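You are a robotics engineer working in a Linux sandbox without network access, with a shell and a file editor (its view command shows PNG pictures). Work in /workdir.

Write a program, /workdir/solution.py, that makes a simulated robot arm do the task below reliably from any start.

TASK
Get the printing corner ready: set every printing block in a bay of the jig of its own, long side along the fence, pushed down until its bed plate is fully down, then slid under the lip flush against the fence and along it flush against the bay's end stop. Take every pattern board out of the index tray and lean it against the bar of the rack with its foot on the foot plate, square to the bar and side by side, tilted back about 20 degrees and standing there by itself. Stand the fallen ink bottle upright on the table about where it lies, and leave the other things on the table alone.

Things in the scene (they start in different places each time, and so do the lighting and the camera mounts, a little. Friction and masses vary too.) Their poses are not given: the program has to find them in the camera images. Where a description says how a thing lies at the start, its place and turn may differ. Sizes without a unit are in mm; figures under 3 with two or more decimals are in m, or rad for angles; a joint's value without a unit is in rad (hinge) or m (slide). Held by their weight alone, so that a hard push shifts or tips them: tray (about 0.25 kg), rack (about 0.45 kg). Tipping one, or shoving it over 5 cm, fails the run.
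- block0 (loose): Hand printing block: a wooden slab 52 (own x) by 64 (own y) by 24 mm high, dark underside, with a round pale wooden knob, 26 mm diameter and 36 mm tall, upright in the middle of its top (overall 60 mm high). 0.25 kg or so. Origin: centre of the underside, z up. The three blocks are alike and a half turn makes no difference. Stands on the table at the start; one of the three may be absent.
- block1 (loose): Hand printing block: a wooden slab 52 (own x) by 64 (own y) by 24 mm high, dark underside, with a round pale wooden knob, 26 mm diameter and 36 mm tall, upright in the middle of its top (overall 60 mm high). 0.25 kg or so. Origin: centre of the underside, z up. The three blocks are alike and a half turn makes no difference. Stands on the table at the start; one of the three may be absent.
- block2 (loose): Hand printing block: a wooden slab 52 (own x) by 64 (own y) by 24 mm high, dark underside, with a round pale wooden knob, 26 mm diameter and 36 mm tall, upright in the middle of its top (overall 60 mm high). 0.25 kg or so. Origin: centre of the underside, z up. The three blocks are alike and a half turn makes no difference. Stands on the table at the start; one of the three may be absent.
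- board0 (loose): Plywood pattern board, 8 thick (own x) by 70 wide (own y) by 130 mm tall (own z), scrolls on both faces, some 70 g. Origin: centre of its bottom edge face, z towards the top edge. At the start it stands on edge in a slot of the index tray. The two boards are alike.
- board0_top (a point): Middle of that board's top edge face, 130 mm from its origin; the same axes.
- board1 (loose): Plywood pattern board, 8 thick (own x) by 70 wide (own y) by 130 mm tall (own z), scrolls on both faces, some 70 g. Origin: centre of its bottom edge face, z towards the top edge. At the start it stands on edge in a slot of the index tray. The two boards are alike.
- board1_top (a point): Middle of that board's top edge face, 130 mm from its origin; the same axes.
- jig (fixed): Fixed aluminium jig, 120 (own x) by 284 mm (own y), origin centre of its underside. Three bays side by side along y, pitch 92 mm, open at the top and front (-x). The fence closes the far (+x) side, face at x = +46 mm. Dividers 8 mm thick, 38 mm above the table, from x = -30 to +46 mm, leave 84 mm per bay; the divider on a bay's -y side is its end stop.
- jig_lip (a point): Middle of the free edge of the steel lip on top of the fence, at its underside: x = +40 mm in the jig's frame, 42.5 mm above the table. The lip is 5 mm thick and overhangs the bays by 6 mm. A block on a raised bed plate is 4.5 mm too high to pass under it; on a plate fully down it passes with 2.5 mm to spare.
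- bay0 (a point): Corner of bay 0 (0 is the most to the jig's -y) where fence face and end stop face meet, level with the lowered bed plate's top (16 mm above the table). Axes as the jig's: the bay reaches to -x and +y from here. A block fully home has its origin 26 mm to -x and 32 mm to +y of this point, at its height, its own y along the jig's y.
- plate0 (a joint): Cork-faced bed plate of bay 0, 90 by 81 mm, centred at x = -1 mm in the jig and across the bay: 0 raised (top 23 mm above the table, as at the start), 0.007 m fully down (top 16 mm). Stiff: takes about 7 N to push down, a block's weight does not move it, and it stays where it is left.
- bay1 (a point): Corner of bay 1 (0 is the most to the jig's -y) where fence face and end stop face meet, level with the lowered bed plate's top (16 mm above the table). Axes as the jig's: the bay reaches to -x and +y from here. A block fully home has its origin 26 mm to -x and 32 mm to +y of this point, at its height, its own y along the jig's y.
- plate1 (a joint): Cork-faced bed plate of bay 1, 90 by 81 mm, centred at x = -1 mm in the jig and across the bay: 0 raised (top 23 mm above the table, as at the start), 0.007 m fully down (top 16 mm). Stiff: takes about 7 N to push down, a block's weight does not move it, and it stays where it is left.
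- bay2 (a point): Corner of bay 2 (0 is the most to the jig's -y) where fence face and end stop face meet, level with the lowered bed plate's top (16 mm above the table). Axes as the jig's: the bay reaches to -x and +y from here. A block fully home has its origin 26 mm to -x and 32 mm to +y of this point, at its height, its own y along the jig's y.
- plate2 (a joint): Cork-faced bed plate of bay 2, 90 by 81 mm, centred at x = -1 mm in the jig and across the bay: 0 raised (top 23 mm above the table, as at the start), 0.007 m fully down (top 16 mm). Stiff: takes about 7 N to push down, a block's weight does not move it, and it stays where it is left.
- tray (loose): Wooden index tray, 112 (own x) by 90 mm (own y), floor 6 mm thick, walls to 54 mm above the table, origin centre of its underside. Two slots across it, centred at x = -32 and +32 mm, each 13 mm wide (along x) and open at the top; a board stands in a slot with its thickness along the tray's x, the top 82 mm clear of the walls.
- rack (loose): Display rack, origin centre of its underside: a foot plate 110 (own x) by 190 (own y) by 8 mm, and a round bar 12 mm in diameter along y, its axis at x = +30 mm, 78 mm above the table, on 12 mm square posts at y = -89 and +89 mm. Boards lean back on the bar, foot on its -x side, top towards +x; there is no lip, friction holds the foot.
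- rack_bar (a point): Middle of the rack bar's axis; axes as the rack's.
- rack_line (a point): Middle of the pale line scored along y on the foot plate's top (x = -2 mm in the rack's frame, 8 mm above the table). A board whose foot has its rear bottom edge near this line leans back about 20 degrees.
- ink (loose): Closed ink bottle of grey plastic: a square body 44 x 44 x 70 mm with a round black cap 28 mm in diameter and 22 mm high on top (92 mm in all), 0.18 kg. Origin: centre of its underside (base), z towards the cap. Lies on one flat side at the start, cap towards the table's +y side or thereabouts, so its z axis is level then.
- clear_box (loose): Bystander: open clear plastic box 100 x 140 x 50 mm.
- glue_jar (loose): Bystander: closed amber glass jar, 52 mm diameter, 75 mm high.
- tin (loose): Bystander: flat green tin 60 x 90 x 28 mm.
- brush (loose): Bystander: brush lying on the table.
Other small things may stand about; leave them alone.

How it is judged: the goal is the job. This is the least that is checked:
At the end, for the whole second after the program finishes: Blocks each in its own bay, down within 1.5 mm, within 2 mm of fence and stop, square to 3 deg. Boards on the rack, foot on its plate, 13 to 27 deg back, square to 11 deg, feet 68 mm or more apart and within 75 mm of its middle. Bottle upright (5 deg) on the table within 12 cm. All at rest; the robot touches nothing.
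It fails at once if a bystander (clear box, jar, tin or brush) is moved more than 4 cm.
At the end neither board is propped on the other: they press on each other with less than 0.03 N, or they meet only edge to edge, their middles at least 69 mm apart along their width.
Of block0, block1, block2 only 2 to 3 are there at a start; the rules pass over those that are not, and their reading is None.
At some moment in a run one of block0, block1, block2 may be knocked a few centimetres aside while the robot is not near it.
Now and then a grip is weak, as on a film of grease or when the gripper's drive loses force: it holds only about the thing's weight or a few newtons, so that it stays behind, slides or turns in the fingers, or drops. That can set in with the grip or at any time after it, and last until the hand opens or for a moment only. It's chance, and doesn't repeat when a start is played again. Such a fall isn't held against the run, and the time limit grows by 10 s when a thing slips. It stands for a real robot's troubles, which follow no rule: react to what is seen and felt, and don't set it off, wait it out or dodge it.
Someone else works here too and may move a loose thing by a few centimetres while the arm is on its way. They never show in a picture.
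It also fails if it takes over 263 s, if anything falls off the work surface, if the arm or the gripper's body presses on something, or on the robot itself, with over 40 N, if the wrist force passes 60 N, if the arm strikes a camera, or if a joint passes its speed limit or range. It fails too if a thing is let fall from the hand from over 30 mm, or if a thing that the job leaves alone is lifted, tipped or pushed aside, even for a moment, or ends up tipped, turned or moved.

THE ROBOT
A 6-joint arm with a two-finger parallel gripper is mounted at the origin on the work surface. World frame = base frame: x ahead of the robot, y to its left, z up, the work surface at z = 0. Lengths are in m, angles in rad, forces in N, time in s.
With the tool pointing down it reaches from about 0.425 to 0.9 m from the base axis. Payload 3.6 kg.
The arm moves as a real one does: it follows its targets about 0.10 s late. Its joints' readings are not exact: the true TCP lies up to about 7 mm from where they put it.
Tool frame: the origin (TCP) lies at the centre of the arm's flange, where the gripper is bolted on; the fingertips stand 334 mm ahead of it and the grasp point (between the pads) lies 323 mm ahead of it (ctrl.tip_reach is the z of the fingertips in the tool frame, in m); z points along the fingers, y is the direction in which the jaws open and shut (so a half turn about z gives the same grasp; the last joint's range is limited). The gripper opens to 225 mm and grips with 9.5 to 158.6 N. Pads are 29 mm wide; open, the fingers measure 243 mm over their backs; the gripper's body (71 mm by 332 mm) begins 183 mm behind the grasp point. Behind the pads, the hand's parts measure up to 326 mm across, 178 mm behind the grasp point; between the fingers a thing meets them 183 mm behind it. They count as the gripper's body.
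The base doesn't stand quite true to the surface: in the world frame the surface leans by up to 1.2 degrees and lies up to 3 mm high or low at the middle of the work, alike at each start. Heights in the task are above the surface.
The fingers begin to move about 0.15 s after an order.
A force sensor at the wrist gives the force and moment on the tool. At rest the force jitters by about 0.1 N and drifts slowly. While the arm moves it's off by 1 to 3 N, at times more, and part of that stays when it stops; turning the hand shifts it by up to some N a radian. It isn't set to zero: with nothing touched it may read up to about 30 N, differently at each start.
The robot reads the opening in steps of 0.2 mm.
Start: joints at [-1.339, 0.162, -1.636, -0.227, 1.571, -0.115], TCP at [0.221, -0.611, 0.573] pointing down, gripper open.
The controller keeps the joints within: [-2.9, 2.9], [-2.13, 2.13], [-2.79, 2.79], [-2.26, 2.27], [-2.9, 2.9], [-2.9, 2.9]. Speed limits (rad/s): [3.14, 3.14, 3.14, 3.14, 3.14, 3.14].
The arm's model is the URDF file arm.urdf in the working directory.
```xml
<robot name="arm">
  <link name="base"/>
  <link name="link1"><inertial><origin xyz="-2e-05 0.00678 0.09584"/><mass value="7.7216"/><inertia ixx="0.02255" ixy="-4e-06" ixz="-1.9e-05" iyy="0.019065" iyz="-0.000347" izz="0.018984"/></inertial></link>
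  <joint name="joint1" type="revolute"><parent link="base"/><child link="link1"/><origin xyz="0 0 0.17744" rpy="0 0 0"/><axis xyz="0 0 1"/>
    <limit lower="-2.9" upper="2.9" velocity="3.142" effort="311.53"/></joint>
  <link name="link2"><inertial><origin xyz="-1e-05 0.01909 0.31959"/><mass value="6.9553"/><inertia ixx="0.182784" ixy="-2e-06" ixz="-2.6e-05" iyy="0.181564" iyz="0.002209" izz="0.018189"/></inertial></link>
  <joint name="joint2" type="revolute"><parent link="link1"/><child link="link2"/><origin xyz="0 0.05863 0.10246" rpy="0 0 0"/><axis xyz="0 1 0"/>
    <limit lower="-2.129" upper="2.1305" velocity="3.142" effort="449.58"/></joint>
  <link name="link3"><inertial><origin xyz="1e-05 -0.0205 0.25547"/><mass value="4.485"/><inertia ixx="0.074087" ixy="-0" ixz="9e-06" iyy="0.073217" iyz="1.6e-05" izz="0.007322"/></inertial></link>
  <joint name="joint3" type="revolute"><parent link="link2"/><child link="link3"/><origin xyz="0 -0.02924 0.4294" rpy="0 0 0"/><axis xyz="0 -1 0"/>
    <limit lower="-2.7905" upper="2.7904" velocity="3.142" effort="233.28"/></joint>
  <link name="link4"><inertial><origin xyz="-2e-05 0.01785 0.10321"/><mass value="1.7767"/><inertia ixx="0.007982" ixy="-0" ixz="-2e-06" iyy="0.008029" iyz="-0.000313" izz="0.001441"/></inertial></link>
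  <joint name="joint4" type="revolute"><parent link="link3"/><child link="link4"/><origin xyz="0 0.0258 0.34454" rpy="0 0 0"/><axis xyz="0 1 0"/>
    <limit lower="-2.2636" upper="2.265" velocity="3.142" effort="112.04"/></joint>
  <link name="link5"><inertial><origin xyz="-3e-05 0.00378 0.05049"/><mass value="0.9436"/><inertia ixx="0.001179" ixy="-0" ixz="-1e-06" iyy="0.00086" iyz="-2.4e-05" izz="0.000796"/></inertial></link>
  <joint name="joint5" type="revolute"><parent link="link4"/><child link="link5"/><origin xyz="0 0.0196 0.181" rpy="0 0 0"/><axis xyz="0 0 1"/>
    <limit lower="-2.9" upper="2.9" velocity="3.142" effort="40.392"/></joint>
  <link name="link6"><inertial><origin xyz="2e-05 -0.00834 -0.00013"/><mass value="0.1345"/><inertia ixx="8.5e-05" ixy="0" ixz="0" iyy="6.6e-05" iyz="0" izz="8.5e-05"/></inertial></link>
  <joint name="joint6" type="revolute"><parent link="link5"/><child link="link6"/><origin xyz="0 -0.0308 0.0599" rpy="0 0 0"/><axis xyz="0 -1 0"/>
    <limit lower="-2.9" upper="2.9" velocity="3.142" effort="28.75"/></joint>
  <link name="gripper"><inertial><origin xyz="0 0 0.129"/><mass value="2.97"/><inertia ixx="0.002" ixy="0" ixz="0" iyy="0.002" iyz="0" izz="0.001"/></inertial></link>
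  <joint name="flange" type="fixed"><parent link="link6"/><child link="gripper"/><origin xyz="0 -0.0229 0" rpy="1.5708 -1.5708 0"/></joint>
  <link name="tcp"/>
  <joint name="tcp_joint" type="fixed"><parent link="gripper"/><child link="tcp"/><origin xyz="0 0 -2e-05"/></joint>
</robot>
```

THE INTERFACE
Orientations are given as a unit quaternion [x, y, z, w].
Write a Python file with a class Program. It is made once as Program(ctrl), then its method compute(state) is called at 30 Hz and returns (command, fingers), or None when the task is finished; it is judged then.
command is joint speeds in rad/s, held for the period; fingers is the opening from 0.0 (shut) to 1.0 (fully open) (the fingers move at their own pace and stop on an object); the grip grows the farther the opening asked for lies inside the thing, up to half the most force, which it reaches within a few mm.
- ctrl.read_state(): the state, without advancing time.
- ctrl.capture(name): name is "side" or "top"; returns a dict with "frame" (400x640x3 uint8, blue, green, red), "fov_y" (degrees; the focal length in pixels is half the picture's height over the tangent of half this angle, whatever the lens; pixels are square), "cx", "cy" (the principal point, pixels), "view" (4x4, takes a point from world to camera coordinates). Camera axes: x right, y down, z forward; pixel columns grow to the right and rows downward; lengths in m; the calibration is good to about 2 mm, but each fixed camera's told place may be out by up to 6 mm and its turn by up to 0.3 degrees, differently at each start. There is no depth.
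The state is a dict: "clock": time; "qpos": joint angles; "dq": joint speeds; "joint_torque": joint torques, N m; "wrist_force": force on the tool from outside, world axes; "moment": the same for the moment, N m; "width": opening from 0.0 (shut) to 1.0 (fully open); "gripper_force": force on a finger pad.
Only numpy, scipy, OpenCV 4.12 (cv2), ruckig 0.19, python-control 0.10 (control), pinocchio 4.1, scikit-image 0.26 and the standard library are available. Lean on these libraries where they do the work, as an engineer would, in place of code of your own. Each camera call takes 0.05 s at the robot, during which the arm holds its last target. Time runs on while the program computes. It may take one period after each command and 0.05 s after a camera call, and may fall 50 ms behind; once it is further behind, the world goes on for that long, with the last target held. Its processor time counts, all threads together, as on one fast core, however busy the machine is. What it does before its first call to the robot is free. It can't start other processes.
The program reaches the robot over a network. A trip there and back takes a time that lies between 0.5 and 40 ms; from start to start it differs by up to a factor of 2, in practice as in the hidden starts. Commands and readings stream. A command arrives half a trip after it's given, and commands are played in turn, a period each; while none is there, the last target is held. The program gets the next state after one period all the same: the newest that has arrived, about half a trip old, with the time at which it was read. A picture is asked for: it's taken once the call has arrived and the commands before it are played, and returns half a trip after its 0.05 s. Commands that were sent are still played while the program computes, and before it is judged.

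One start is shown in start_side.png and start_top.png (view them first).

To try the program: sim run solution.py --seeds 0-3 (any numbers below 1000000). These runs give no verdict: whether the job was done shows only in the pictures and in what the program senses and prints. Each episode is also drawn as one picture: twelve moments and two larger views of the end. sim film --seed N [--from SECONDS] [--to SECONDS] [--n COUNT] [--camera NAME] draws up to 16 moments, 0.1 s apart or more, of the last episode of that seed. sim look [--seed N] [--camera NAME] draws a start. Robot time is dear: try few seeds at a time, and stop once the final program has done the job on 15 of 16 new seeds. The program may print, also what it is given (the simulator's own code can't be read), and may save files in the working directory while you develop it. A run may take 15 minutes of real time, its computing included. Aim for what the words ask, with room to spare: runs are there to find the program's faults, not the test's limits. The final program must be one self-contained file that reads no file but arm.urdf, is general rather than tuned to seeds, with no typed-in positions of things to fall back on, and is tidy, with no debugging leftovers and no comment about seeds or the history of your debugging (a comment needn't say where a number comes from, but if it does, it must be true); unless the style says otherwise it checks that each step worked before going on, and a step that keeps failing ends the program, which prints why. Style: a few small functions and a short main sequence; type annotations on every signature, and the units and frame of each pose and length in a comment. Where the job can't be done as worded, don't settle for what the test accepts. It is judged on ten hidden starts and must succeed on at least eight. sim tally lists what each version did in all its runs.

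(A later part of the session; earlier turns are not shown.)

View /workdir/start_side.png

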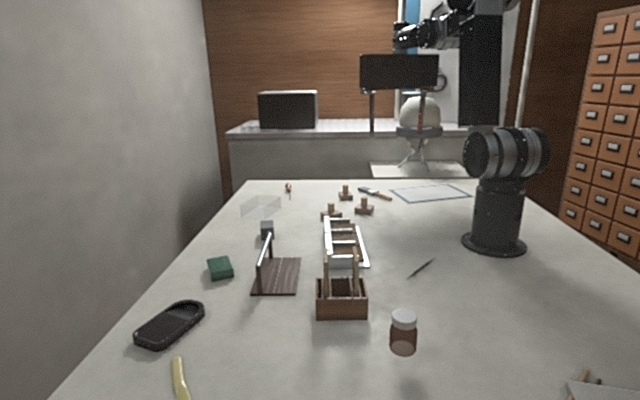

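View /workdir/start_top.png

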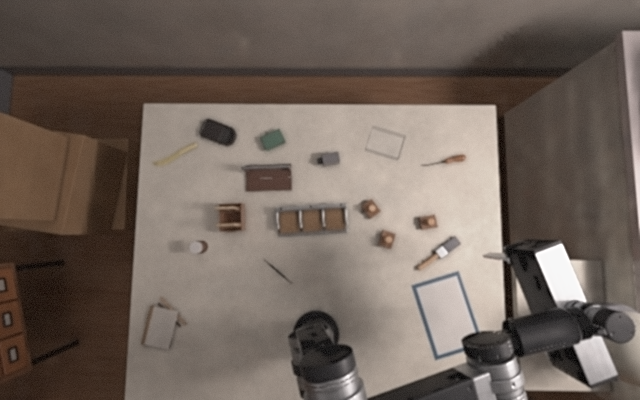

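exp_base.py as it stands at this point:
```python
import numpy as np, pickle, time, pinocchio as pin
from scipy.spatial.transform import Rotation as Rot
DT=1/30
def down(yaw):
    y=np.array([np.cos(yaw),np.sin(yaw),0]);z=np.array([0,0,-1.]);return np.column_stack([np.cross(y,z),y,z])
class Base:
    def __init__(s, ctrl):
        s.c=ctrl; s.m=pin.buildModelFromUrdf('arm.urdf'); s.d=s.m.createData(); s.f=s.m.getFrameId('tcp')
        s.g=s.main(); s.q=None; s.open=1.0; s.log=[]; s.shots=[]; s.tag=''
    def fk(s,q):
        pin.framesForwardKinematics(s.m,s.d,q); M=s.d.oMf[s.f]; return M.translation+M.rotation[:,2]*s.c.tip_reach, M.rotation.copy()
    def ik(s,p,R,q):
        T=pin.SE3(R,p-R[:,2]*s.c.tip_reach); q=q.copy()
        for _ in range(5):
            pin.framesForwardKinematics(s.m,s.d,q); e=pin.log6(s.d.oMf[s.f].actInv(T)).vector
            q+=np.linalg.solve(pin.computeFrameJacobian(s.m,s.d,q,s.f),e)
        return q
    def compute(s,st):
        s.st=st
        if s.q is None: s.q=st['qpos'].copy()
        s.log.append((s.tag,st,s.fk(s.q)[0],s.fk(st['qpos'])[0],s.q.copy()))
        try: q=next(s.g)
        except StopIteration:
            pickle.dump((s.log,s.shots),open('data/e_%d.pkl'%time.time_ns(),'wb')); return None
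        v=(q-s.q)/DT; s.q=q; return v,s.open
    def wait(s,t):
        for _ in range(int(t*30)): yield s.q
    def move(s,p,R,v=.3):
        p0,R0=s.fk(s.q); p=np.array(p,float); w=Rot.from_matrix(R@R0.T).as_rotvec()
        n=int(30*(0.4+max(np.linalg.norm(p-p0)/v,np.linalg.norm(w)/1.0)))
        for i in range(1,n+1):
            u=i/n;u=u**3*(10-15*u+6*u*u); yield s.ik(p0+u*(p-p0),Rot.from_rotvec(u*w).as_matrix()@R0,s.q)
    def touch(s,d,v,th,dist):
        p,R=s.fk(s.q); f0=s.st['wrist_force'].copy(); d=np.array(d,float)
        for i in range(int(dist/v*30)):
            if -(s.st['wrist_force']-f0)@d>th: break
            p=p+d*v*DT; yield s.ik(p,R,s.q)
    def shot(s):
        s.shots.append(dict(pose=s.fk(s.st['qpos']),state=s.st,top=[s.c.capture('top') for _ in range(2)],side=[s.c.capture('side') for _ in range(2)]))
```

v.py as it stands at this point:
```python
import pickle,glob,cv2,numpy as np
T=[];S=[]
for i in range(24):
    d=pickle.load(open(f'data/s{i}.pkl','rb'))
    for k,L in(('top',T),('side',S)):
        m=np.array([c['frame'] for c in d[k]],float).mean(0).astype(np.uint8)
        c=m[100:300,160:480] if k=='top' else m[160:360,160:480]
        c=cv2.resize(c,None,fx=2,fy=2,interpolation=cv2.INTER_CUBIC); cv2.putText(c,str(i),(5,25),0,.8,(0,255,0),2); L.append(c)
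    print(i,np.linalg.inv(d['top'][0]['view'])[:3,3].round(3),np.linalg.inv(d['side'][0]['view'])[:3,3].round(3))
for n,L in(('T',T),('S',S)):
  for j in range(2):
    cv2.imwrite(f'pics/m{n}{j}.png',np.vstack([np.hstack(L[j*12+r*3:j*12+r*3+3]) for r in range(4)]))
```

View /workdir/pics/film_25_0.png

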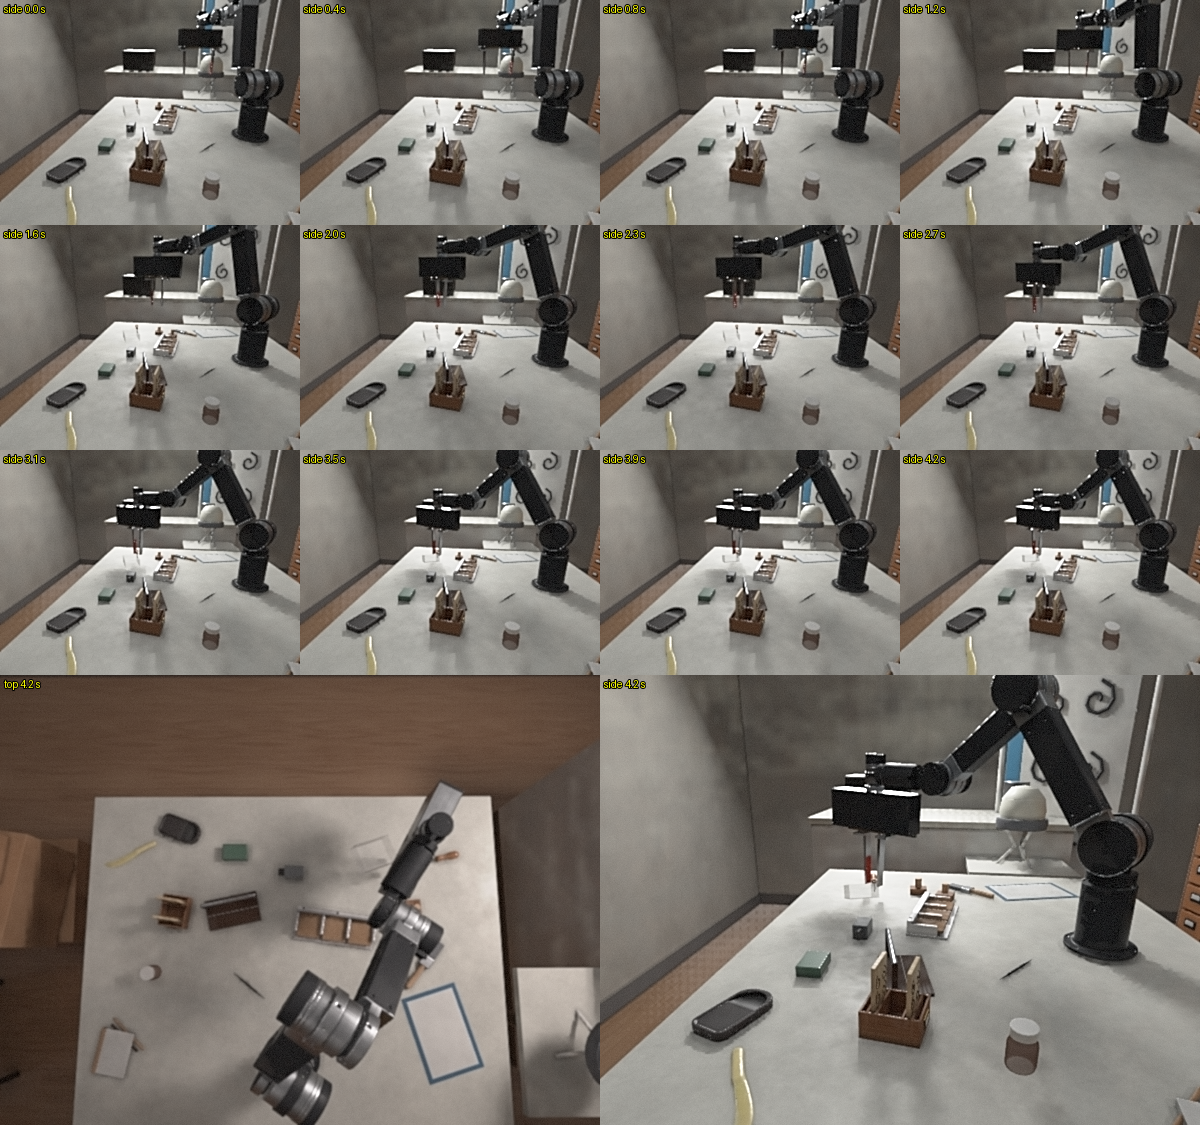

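```bash
cd /workdir; sed -i "s/^        try: q=next(s.g)/        if s.verbose and st['clock']>s.verbose: print(s.tag,round(st['clock'],3),(s.log[-1][2]*1e3).round(1),(s.log[-1][3]*1e3).round(1),st['wrist_force'].round(1))\n&/; s/^class Base:/&\n    verbose=0/" exp_base.py e1.py; sed -i 's/verbose=0/verbose=2.6/' e1.py; sim run e1.py --seeds 0
```

```text
seed 0: stopped at 4.22 s: the force at the wrist passed 60 N (4.22 s)
  peaks (forces smoothed over 0.04 s; joint_speed as a share of its limit): {'wrist_N': 60.04, 'joint_speed': 0.46}
  printed:
    (array([ 0.22087037, -0.61105737,  0.23806739]), array([[ 3.39927133e-01, -9.40451758e-01, -1.86891667e-04],
           [-9.40451386e-01, -3.39927166e-01,  8.43925391e-04],
           [-8.57200672e-04, -1.11110611e-04, -9.99999626e-01]])) 0.3341
    move 2.633 [ 660.  -360.   160.2] [ 662.3 -361.9  186.7] [  6.6  10.8 -15.4]
    move 2.667 [ 660.  -360.   150.6] [ 662.4 -361.9  179.9] [  6.7  11.1 -16.1]
    move 2.7 [ 660.  -360.   140.2] [ 662.4 -361.9  172. ] [  6.6  12.  -17.2]
    move 2.733 [ 660.  -360.   129.4] [ 662.5 -361.9  163.2] [  7.6  12.  -18.2]
    move 2.767 [ 660.  -360.   118.2] [ 662.5 -362.   153.5] [  8.1  12.8 -18.4]
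    move 2.8 [ 660.  -360.   106.8] [ 662.5 -362.   143.1] [  7.8  11.1 -18.9]
    move 2.833 [ 660.  -360.    95.6] [ 662.5 -362.   132.2] [  7.1  12.1 -18. ]
    move 2.867 [ 660.  -360.    84.8] [ 662.5 -362.   120.9] [  6.9  10.1 -18.2]
    move 2.9 [ 660.  -360.    74.4] [ 662.4 -361.9  109.6] [  7.4  10.  -18.6]
    move 2.933 [ 660.  -360.    64.8] [ 662.3 -361.8   98.4] [  7.   11.6 -19.6]
    move 2.967 [ 660. -360.   56.] [ 662.2 -361.7   87.4] [  7.3  11.5 -19.3]
    move 3.0 [ 660.  -360.    48.2] [ 662.1 -361.7   77.1] [  5.8   8.9 -20.2]
    move 3.033 [ 660.  -360.    41.6] [ 661.9 -361.6   67.4] [  7.3   9.9 -19.6]
    move 3.067 [ 660.  -360.    36.1] [ 661.7 -361.5   58.7] [  6.5  11.7 -21.4]
    move 3.1 [ 660.  -360.    31.8] [ 661.6 -361.3   50.9] [  7.5  12.2 -21.5]
    move 3.133 [ 660.  -360.    28.7] [ 661.6 -361.4   44.4] [-6.3 19.5 17.7]
    move 3.167 [ 660.  -360.    26.6] [ 664.1 -364.5   43.1] [-7.1  1.  30.8]
    move 3.2 [ 660.  -360.    25.5] [ 666.4 -367.    42.5] [-5.6 -1.8 37.4]
    move 3.233 [ 660.  -360.    25.1] [ 668.  -368.7   41.9] [-2.2 -1.9 39.2]
    move 3.267 [ 660. -360.   25.] [ 669.  -369.7   41.4] [-0.7 -3.5 39.9]
    move 3.3 [ 660. -360.   25.] [ 669.7 -370.3   41.1] [ 0.2 -4.4 38.2]
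    move 3.333 [ 660. -360.   25.] [ 670.1 -370.4   40.9] [ 1.5 -3.4 37. ]
    move 3.367 [ 660. -360.   25.] [ 670.2 -370.6   40.9] [ 1.6 -3.6 36.5]
    move 3.4 [ 660. -360.   25.] [ 670.3 -370.6   40.8] [ 1.6 -3.5 36. ]
    move 3.433 [ 660. -360.   25.] [ 670.3 -370.7   40.9] [ 1.3 -3.4 35.8]
    move 3.467 [ 660. -360.   25.] [ 670.3 -370.6   40.8] [ 1.  -3.2 35.7]
    move 3.5 [ 660. -360.   25.] [ 670.3 -370.6   40.8] [ 1.3 -3.3 35.9]
    move 3.533 [ 660. -360.   25.] [ 670.4 -370.7   40.9] [ 1.2 -3.3 35.9]
    move 3.567 [ 660. -360.   25.] [ 670.3 -370.6   40.8] [ 1.1 -3.5 36. ]
    move 3.6 [ 660. -360.   25.] [ 670.3 -370.7   40.8] [ 1.  -3.4 35.8]
    move 3.633 [ 660. -360.   25.] [ 670.4 -370.7   40.9] [ 0.9 -3.5 35.7]
    move 3.667 [ 660. -360.   25.] [ 670.3 -370.7   40.8] [ 1.2 -3.5 35.8]
    move 3.7 [ 660. -360.   25.] [ 670.4 -370.6   40.9] [ 1.1 -3.4 35.8]
    move 3.733 [ 660. -360.   25.] [ 670.3 -370.6   40.8] [ 1.2 -3.3 35.7]
    move 3.767 [ 660. -360.   25.] [ 670.3 -370.7   40.8] [ 1.1 -3.4 35.9]
    touch 4.033 [ 660.  -360.    24.7] [ 670.3 -370.6   40.8] [ 0.9 -3.4 36. ]
    touch 4.067 [ 660.  -360.    24.3] [ 670.3 -370.6   40.8] [ 1.1 -3.3 36.2]
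    touch 4.1 [ 660. -360.   24.] [ 670.4 -370.6   40.8] [ 0.  -3.  34.9]
    touch 4.133 [ 660.  -360.    23.7] [ 670.5 -370.8   40.8] [-1.4 -6.6 36.9]
    touch 4.167 [ 660.  -360.    23.3] [ 670.7 -370.9   40.6] [ 4.  -3.7 37.1]
    touch 4.2 [ 660. -360.   23.] [ 670.9 -371.1   40.5] [ 1.3 -5.3 39.5]
seed 0 drawn, picture: /workdir/pics/film_26_0.png
1 run
```

```bash
cd /workdir; cat > rect.py <<'E'
import pickle,cv2,numpy as np,sys
import matplotlib; matplotlib.use('Agg'); import matplotlib.pyplot as plt
fig,ax=plt.subplots(2,2,figsize=(20,15))
for r,i in enumerate((0,1)):
  d=pickle.load(open(f'data/s{i}.pkl','rb'))
  for a,k in zip(ax[r],('top','side')):
    c=d[k][0]; m=np.array([c['frame'] for c in d[k]],np.float32).mean(0); f=200/np.tan(np.radians(c['fov_y']/2))
    Y,X=np.meshgrid(np.arange(.8,-.8,-.002),np.arange(1.0,-.2,-.002))
    P=np.stack([X,Y,0*X,0*X+1],-1)@c['view'].T
    im=cv2.remap(m,(P[...,0]/P[...,2]*f+c['cx']).astype('f'),(P[...,1]/P[...,2]*f+c['cy']).astype('f'),cv2.INTER_CUBIC)
    a.imshow(np.clip(im[...,::-1]/255,0,1),extent=[.8,-.8,-.2,1.0]); a.set_xticks(np.arange(-.8,.81,.1)); a.set_yticks(np.arange(-.2,1.01,.1)); a.grid(alpha=.4,c='c')
plt.tight_layout(); plt.savefig('pics/r.png',dpi=90)
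E
python rect.py
```

View /workdir/pics/r.png

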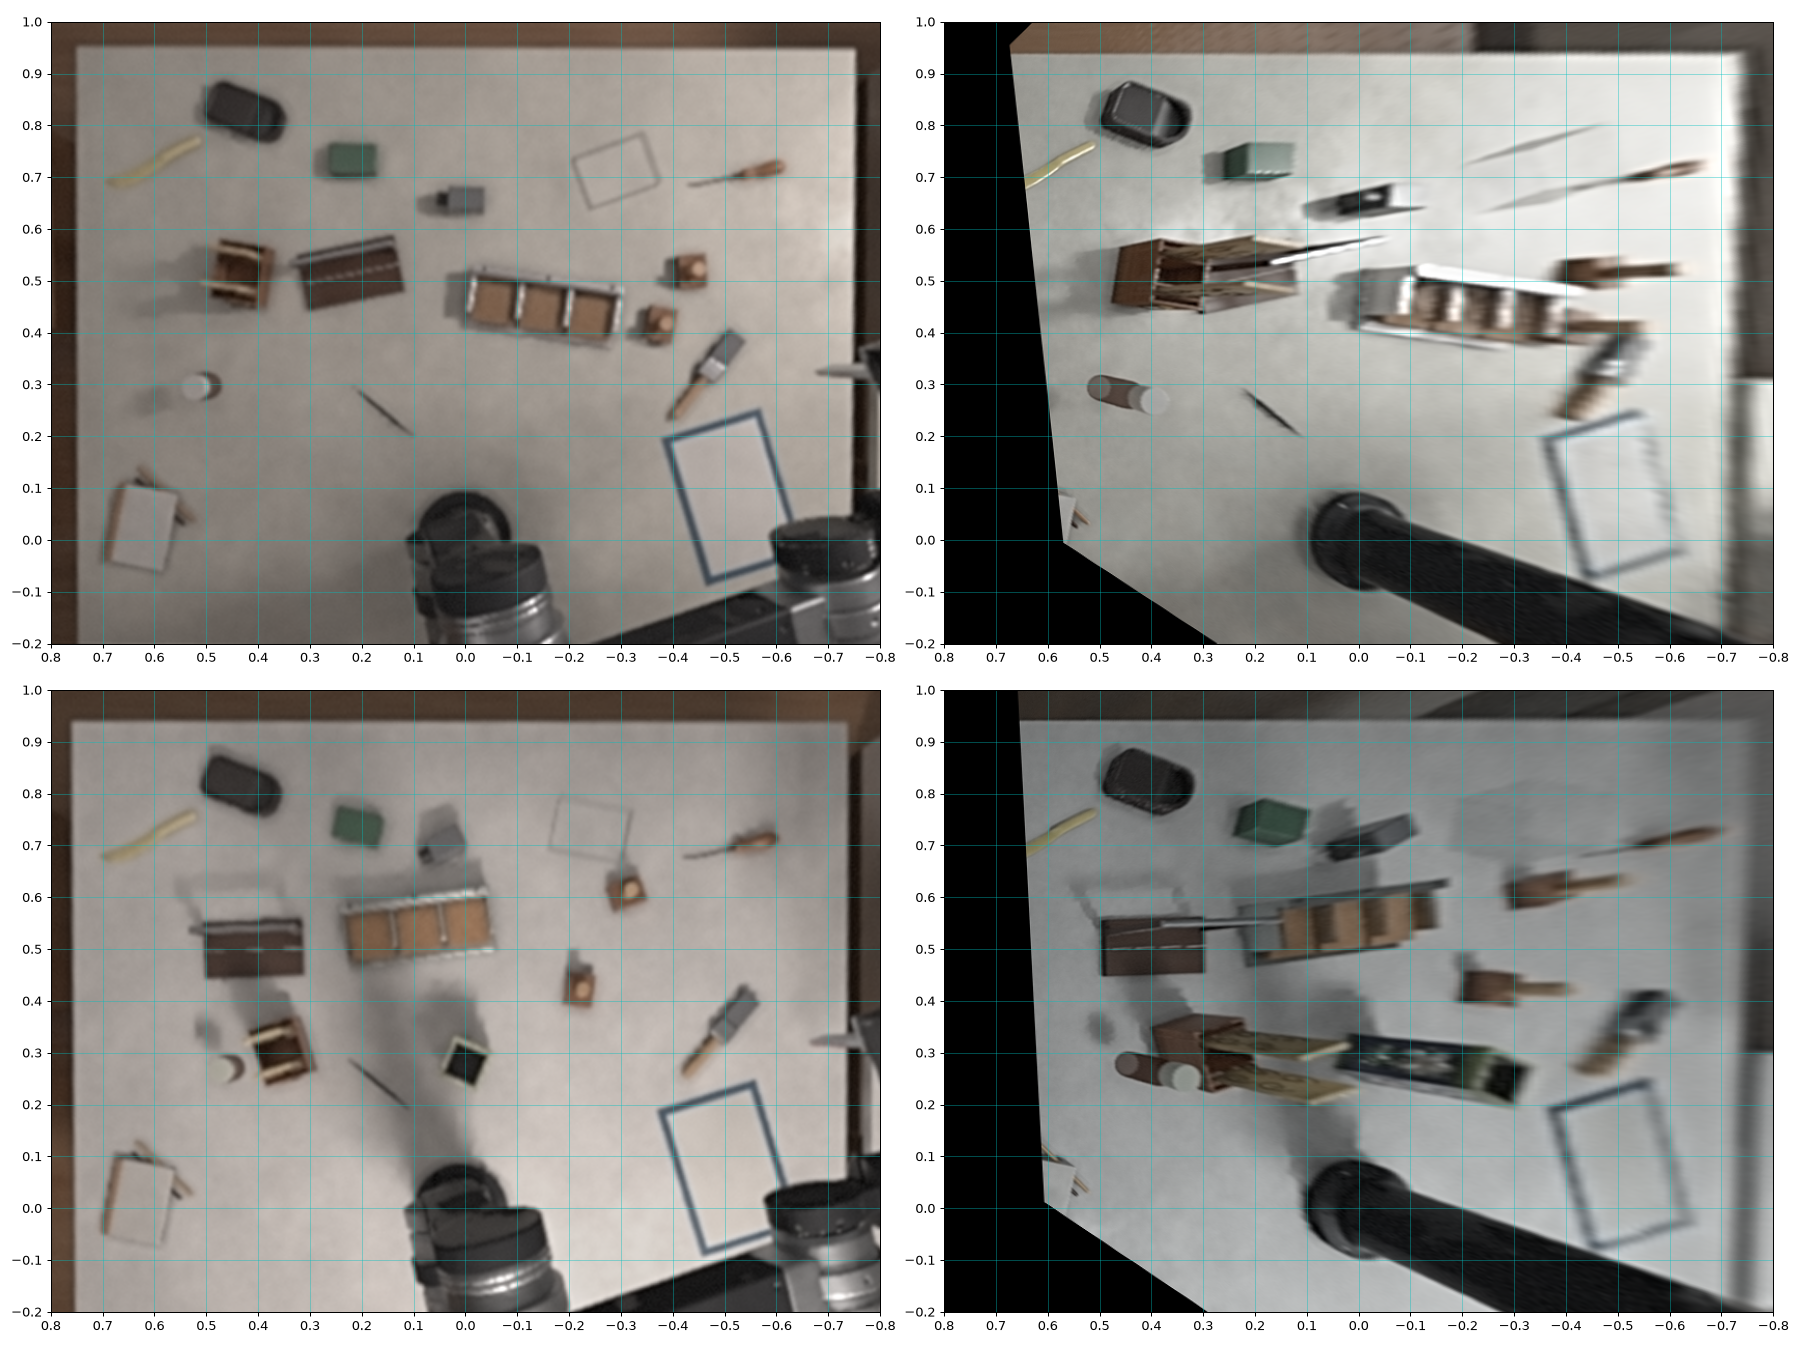

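```bash
cd /workdir; sed -i 's/verbose=2.6/verbose=0/; s/for x,y in \[.*\]:/for x,y in [(.57,-.52),(.32,-.3),(.63,-.14),(.85,0),(.40,.15),(.66,.42),(.40,.59)]:/' e1.py; for s in 0 1; do sim run e1.py --seeds $s;  mv data/e_*.pkl data/e1_$s.pkl; done
cat > pl.py <<'E'
import pickle,numpy as np,sys,cv2
import matplotlib; matplotlib.use('Agg'); import matplotlib.pyplot as plt
log,shots=pickle.load(open(sys.argv[1],'rb'))
t=np.array([l[1]['clock'] for l in log]);g=lambda k:np.array([l[1][k] for l in log]);pc=np.array([l[2] for l in log]);pm=np.array([l[3] for l in log]);qc=np.array([l[4] for l in log])
fig,a=plt.subplots(6,1,figsize=(20,15),sharex=True)
a[0].plot(t,(pm-pc)*1e3);a[0].set_ylim(-6,6);a[1].plot(t,(g('qpos')-qc)*1e3);a[1].set_ylim(-6,6);a[2].plot(t,g('wrist_force')-g('wrist_force')[0]);a[3].plot(t,g('moment'));a[4].plot(t,g('width'));a[5].plot(t,pm[:,2])
for x in a:x.grid()
plt.tight_layout();plt.savefig('pics/p.png',dpi=90)
rows=[]
for k in('top','side'):
  r=[]
  for s in shots:
    c=s[k][0];f=200/np.tan(np.radians(c['fov_y']/2));p,R=s['pose']
    def pr(p): P=c['view']@np.append(p,1);return P[:2]/P[2]*f+[c['cx'],c['cy']]
    u=pr(p+[0,0,.06]);im=cv2.resize(cv2.getRectSubPix(c['frame'],(120,120),tuple(u)),None,fx=4,fy=4,interpolation=cv2.INTER_CUBIC)
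    for sg in(-1,1): cv2.circle(im,tuple(((pr(p+sg*R[:,1]*s['state']['width']*.1125)-u)*4+239.5).astype(int)),2,(0,255,0),-1)
    r.append(im)
  rows+=[np.hstack(r[:4]),np.hstack(r[4:8])]
cv2.imwrite('pics/q.png',np.vstack(rows))
E
python pl.py data/e1_0.pkl
```

View /workdir/pics/p.png

View /workdir/pics/q.png

```text
seed 0: stopped at 14.78 s: the force at the wrist passed 60 N (14.78 s)
  peaks (forces smoothed over 0.04 s; joint_speed as a share of its limit): {'wrist_N': 63.13, 'joint_speed': 0.59}
  printed:
    (array([ 0.22087037, -0.61105737,  0.23806739]), array([[ 3.39927133e-01, -9.40451758e-01, -1.86891667e-04],
           [-9.40451386e-01, -3.39927166e-01,  8.43925391e-04],
           [-8.57200672e-04, -1.11110611e-04, -9.99999626e-01]])) 0.3341
    [ 0.57       -0.52       -0.00666667] [ 0.57054845 -0.52025245 -0.00525177] [-6.47691765 24.33759457  4.18124683] [-0.84  0.69 -1.62 -0.74  1.57  1.47]
seed 0 drawn, picture: /workdir/pics/film_27_0.png
1 run
seed 1: stopped at 14.88 s: the force at the wrist passed 60 N (14.88 s)
  peaks (forces smoothed over 0.04 s; joint_speed as a share of its limit): {'wrist_N': 60.85, 'joint_speed': 0.59}
  printed:
    (array([ 0.22089074, -0.61104043,  0.23803108]), array([[ 3.39878526e-01, -9.40469326e-01, -1.87763617e-04],
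           [-9.40468916e-01, -3.39878555e-01,  8.86180799e-04],
           [-8.97242685e-04, -1.24607978e-04, -9.99999590e-01]])) 0.3341
    [ 0.57  -0.52  -0.007] [ 0.5705635  -0.52033126 -0.00528043] [-15.16555938   5.40659106  24.26924195] [-0.84  0.69 -1.62 -0.74  1.57  1.47]
seed 1 drawn, picture: /workdir/pics/film_28_1.png
1 run
mv: cannot stat 'data/e_*.pkl': No such file or directory
mv: cannot stat 'data/e_*.pkl': No such file or directory
Traceback (most recent call last):
  File "/workdir/pl.py", line 3, in <module>
    log,shots=pickle.load(open(sys.argv[1],'rb'))
                          ~~~~^^^^^^^^^^^^^^^^^^
FileNotFoundError: [Errno 2] No such file or directory: 'data/e1_0.pkl'
```

```text
The path /workdir/pics/p.png does not exist. Please provide a valid path.
```

```text
The path /workdir/pics/q.png does not exist. Please provide a valid path.
```

```bash
cd /workdir; sed -i "s/if s.verbose and st\['clock'\]>s.verbose:/if 6.6<st['clock']<7.6 or st['clock']>14.3:/" e1.py; sim run e1.py --seeds 0
```

```text
seed 0: stopped at 14.78 s: the force at the wrist passed 60 N (14.78 s)
  peaks (forces smoothed over 0.04 s; joint_speed as a share of its limit): {'wrist_N': 63.13, 'joint_speed': 0.59}
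  printed:
    (array([ 0.22087037, -0.61105737,  0.23806739]), array([[ 3.39927133e-01, -9.40451758e-01, -1.86891667e-04],
           [-9.40451386e-01, -3.39927166e-01,  8.43925391e-04],
           [-8.57200672e-04, -1.11110611e-04, -9.99999626e-01]])) 0.3341
    touch 6.633 [ 570. -520.   -6.] [ 570.4 -520.2   -4.6] [  6.7  10.9 -18.9]
    touch 6.667 [ 570.  -520.    -6.3] [ 570.4 -520.1   -4.9] [  7.1  10.6 -19.1]
    touch 6.7 [ 570.  -520.    -6.7] [ 570.5 -520.2   -5.2] [  5.5  12.4 -13.4]
    touch 6.733 [ 570.  -520.    -6.7] [ 570.5 -520.2   -5.3] [-3.1 20.7 -0.5]
    touch 6.767 [ 570.  -520.    -6.7] [ 570.5 -520.2   -5.3] [-4.4 21.9  0.6]
    touch 6.8 [ 570.  -520.    -6.7] [ 570.5 -520.3   -5.3] [-5.5 23.2  2.7]
    touch 6.833 [ 570.  -520.    -6.7] [ 570.5 -520.2   -5.3] [-6.3 23.9  3.7]
    touch 6.867 [ 570.  -520.    -6.7] [ 570.5 -520.2   -5.3] [-6.3 23.9  3.8]
    touch 6.9 [ 570.  -520.    -6.7] [ 570.5 -520.2   -5.3] [-6.6 23.8  4.4]
    touch 6.933 [ 570.  -520.    -6.7] [ 570.5 -520.3   -5.3] [-6.4 24.2  4.3]
    touch 6.967 [ 570.  -520.    -6.7] [ 570.6 -520.3   -5.2] [-6.7 24.1  4.2]
    touch 7.0 [ 570.  -520.    -6.7] [ 570.5 -520.3   -5.2] [-6.5 24.5  4.3]
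    touch 7.033 [ 570.  -520.    -6.7] [ 570.5 -520.2   -5.3] [-6.4 23.9  4.3]
    touch 7.067 [ 570.  -520.    -6.7] [ 570.5 -520.3   -5.2] [-6.5 24.2  4.4]
    touch 7.1 [ 570.  -520.    -6.7] [ 570.6 -520.3   -5.2] [-6.5 24.4  4.3]
    touch 7.133 [ 570.  -520.    -6.7] [ 570.5 -520.2   -5.3] [-6.7 24.2  4.2]
    touch 7.167 [ 570.  -520.    -6.7] [ 570.5 -520.2   -5.3] [-6.5 24.2  4.4]
    touch 7.2 [ 570.  -520.    -6.7] [ 570.5 -520.3   -5.3] [-6.5 24.3  4.2]
    [ 0.57       -0.52       -0.00666667] [ 0.57054845 -0.52025245 -0.00525177] [-6.47691765 24.33759457  4.18124683] [-0.84  0.69 -1.62 -0.74  1.57  1.47]
    move 7.233 [ 570.  -520.    -6.6] [ 570.5 -520.2   -5.3] [-6.5 24.2  4.4]
    move 7.267 [ 570.  -520.    -6.2] [ 570.5 -520.2   -5.3] [-6.9 24.2  4.2]
    move 7.3 [ 570.  -520.    -5.2] [ 570.5 -520.2   -5.3] [-6.5 24.3  4.3]
    move 7.333 [ 570.  -520.    -3.3] [ 570.5 -520.2   -5.3] [-6.7 24.4  4.2]
    move 7.367 [ 5.7e+02 -5.2e+02 -5.0e-01] [ 570.5 -520.2   -5.3] [-6.6 24.4  4.2]
    move 7.4 [ 570.  -520.     3.4] [ 570.5 -520.2   -5.3] [-4.6 22.2  2.9]
    move 7.433 [ 570.  -520.     8.5] [ 570.1 -519.8   -5.1] [  6.9  10.3 -20. ]
    move 7.467 [ 570.  -520.    14.7] [ 569.  -518.6   -4.5] [  7.4  10.1 -21.7]
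    move 7.5 [ 570.  -520.    22.1] [ 567.5 -517.    -2.8] [  5.9  12.  -24.8]
    move 7.533 [ 570.  -520.    30.5] [ 566.6 -515.9    0.9] [  6.   12.2 -24.9]
    move 7.567 [ 570.  -520.    39.9] [ 566.3 -515.6    6.6] [  6.6  11.7 -24.4]
    touch 14.308 [ 320.  -300.    -3.3] [ 320.2 -300.5   -2.1] [  6.8  10.7 -18.8]
    touch 14.342 [ 320.  -300.    -3.7] [ 320.2 -300.5   -2.4] [  6.7  10.7 -18.9]
    touch 14.375 [ 320. -300.   -4.] [ 320.2 -300.5   -2.7] [  6.8  10.5 -18.7]
    touch 14.408 [ 320.  -300.    -4.3] [ 320.2 -300.5   -3.1] [  6.9  10.7 -18.9]
    touch 14.442 [ 320.  -300.    -4.7] [ 320.2 -300.5   -3.4] [  6.9  10.8 -19.3]
    touch 14.475 [ 320. -300.   -5.] [ 320.2 -300.5   -3.7] [  6.9  10.7 -18.9]
    touch 14.508 [ 320.  -300.    -5.3] [ 320.1 -300.5   -4.1] [  6.9  10.9 -18.5]
    touch 14.542 [ 320.  -300.    -5.7] [ 320.2 -300.5   -4.4] [  6.8  10.5 -19. ]
    touch 14.575 [ 320. -300.   -6.] [ 320.1 -300.5   -4.7] [  6.8  10.5 -18.8]
    touch 14.608 [ 320.  -300.    -6.3] [ 320.1 -300.5   -5.1] [  6.8  10.5 -18.9]
    touch 14.642 [ 320.  -300.    -6.7] [ 320.2 -300.4   -5.4] [  6.8  10.4 -19.3]
    touch 14.675 [ 320. -300.   -7.] [ 320.2 -300.5   -5.7] [  6.9  10.7 -19.2]
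    touch 14.708 [ 320.  -300.    -7.3] [ 320.2 -300.5   -6. ] [  6.9  10.7 -19. ]
    touch 14.742 [ 320.  -300.    -7.7] [ 320.2 -300.6   -6.2] [-10.6  31.2  25.4]
    touch 14.775 [ 320.  -300.    -7.7] [ 320.3 -300.6   -6.3] [-22.2  45.9  57.5]
seed 0 drawn, picture: /workdir/pics/film_29_0.png
1 run
```

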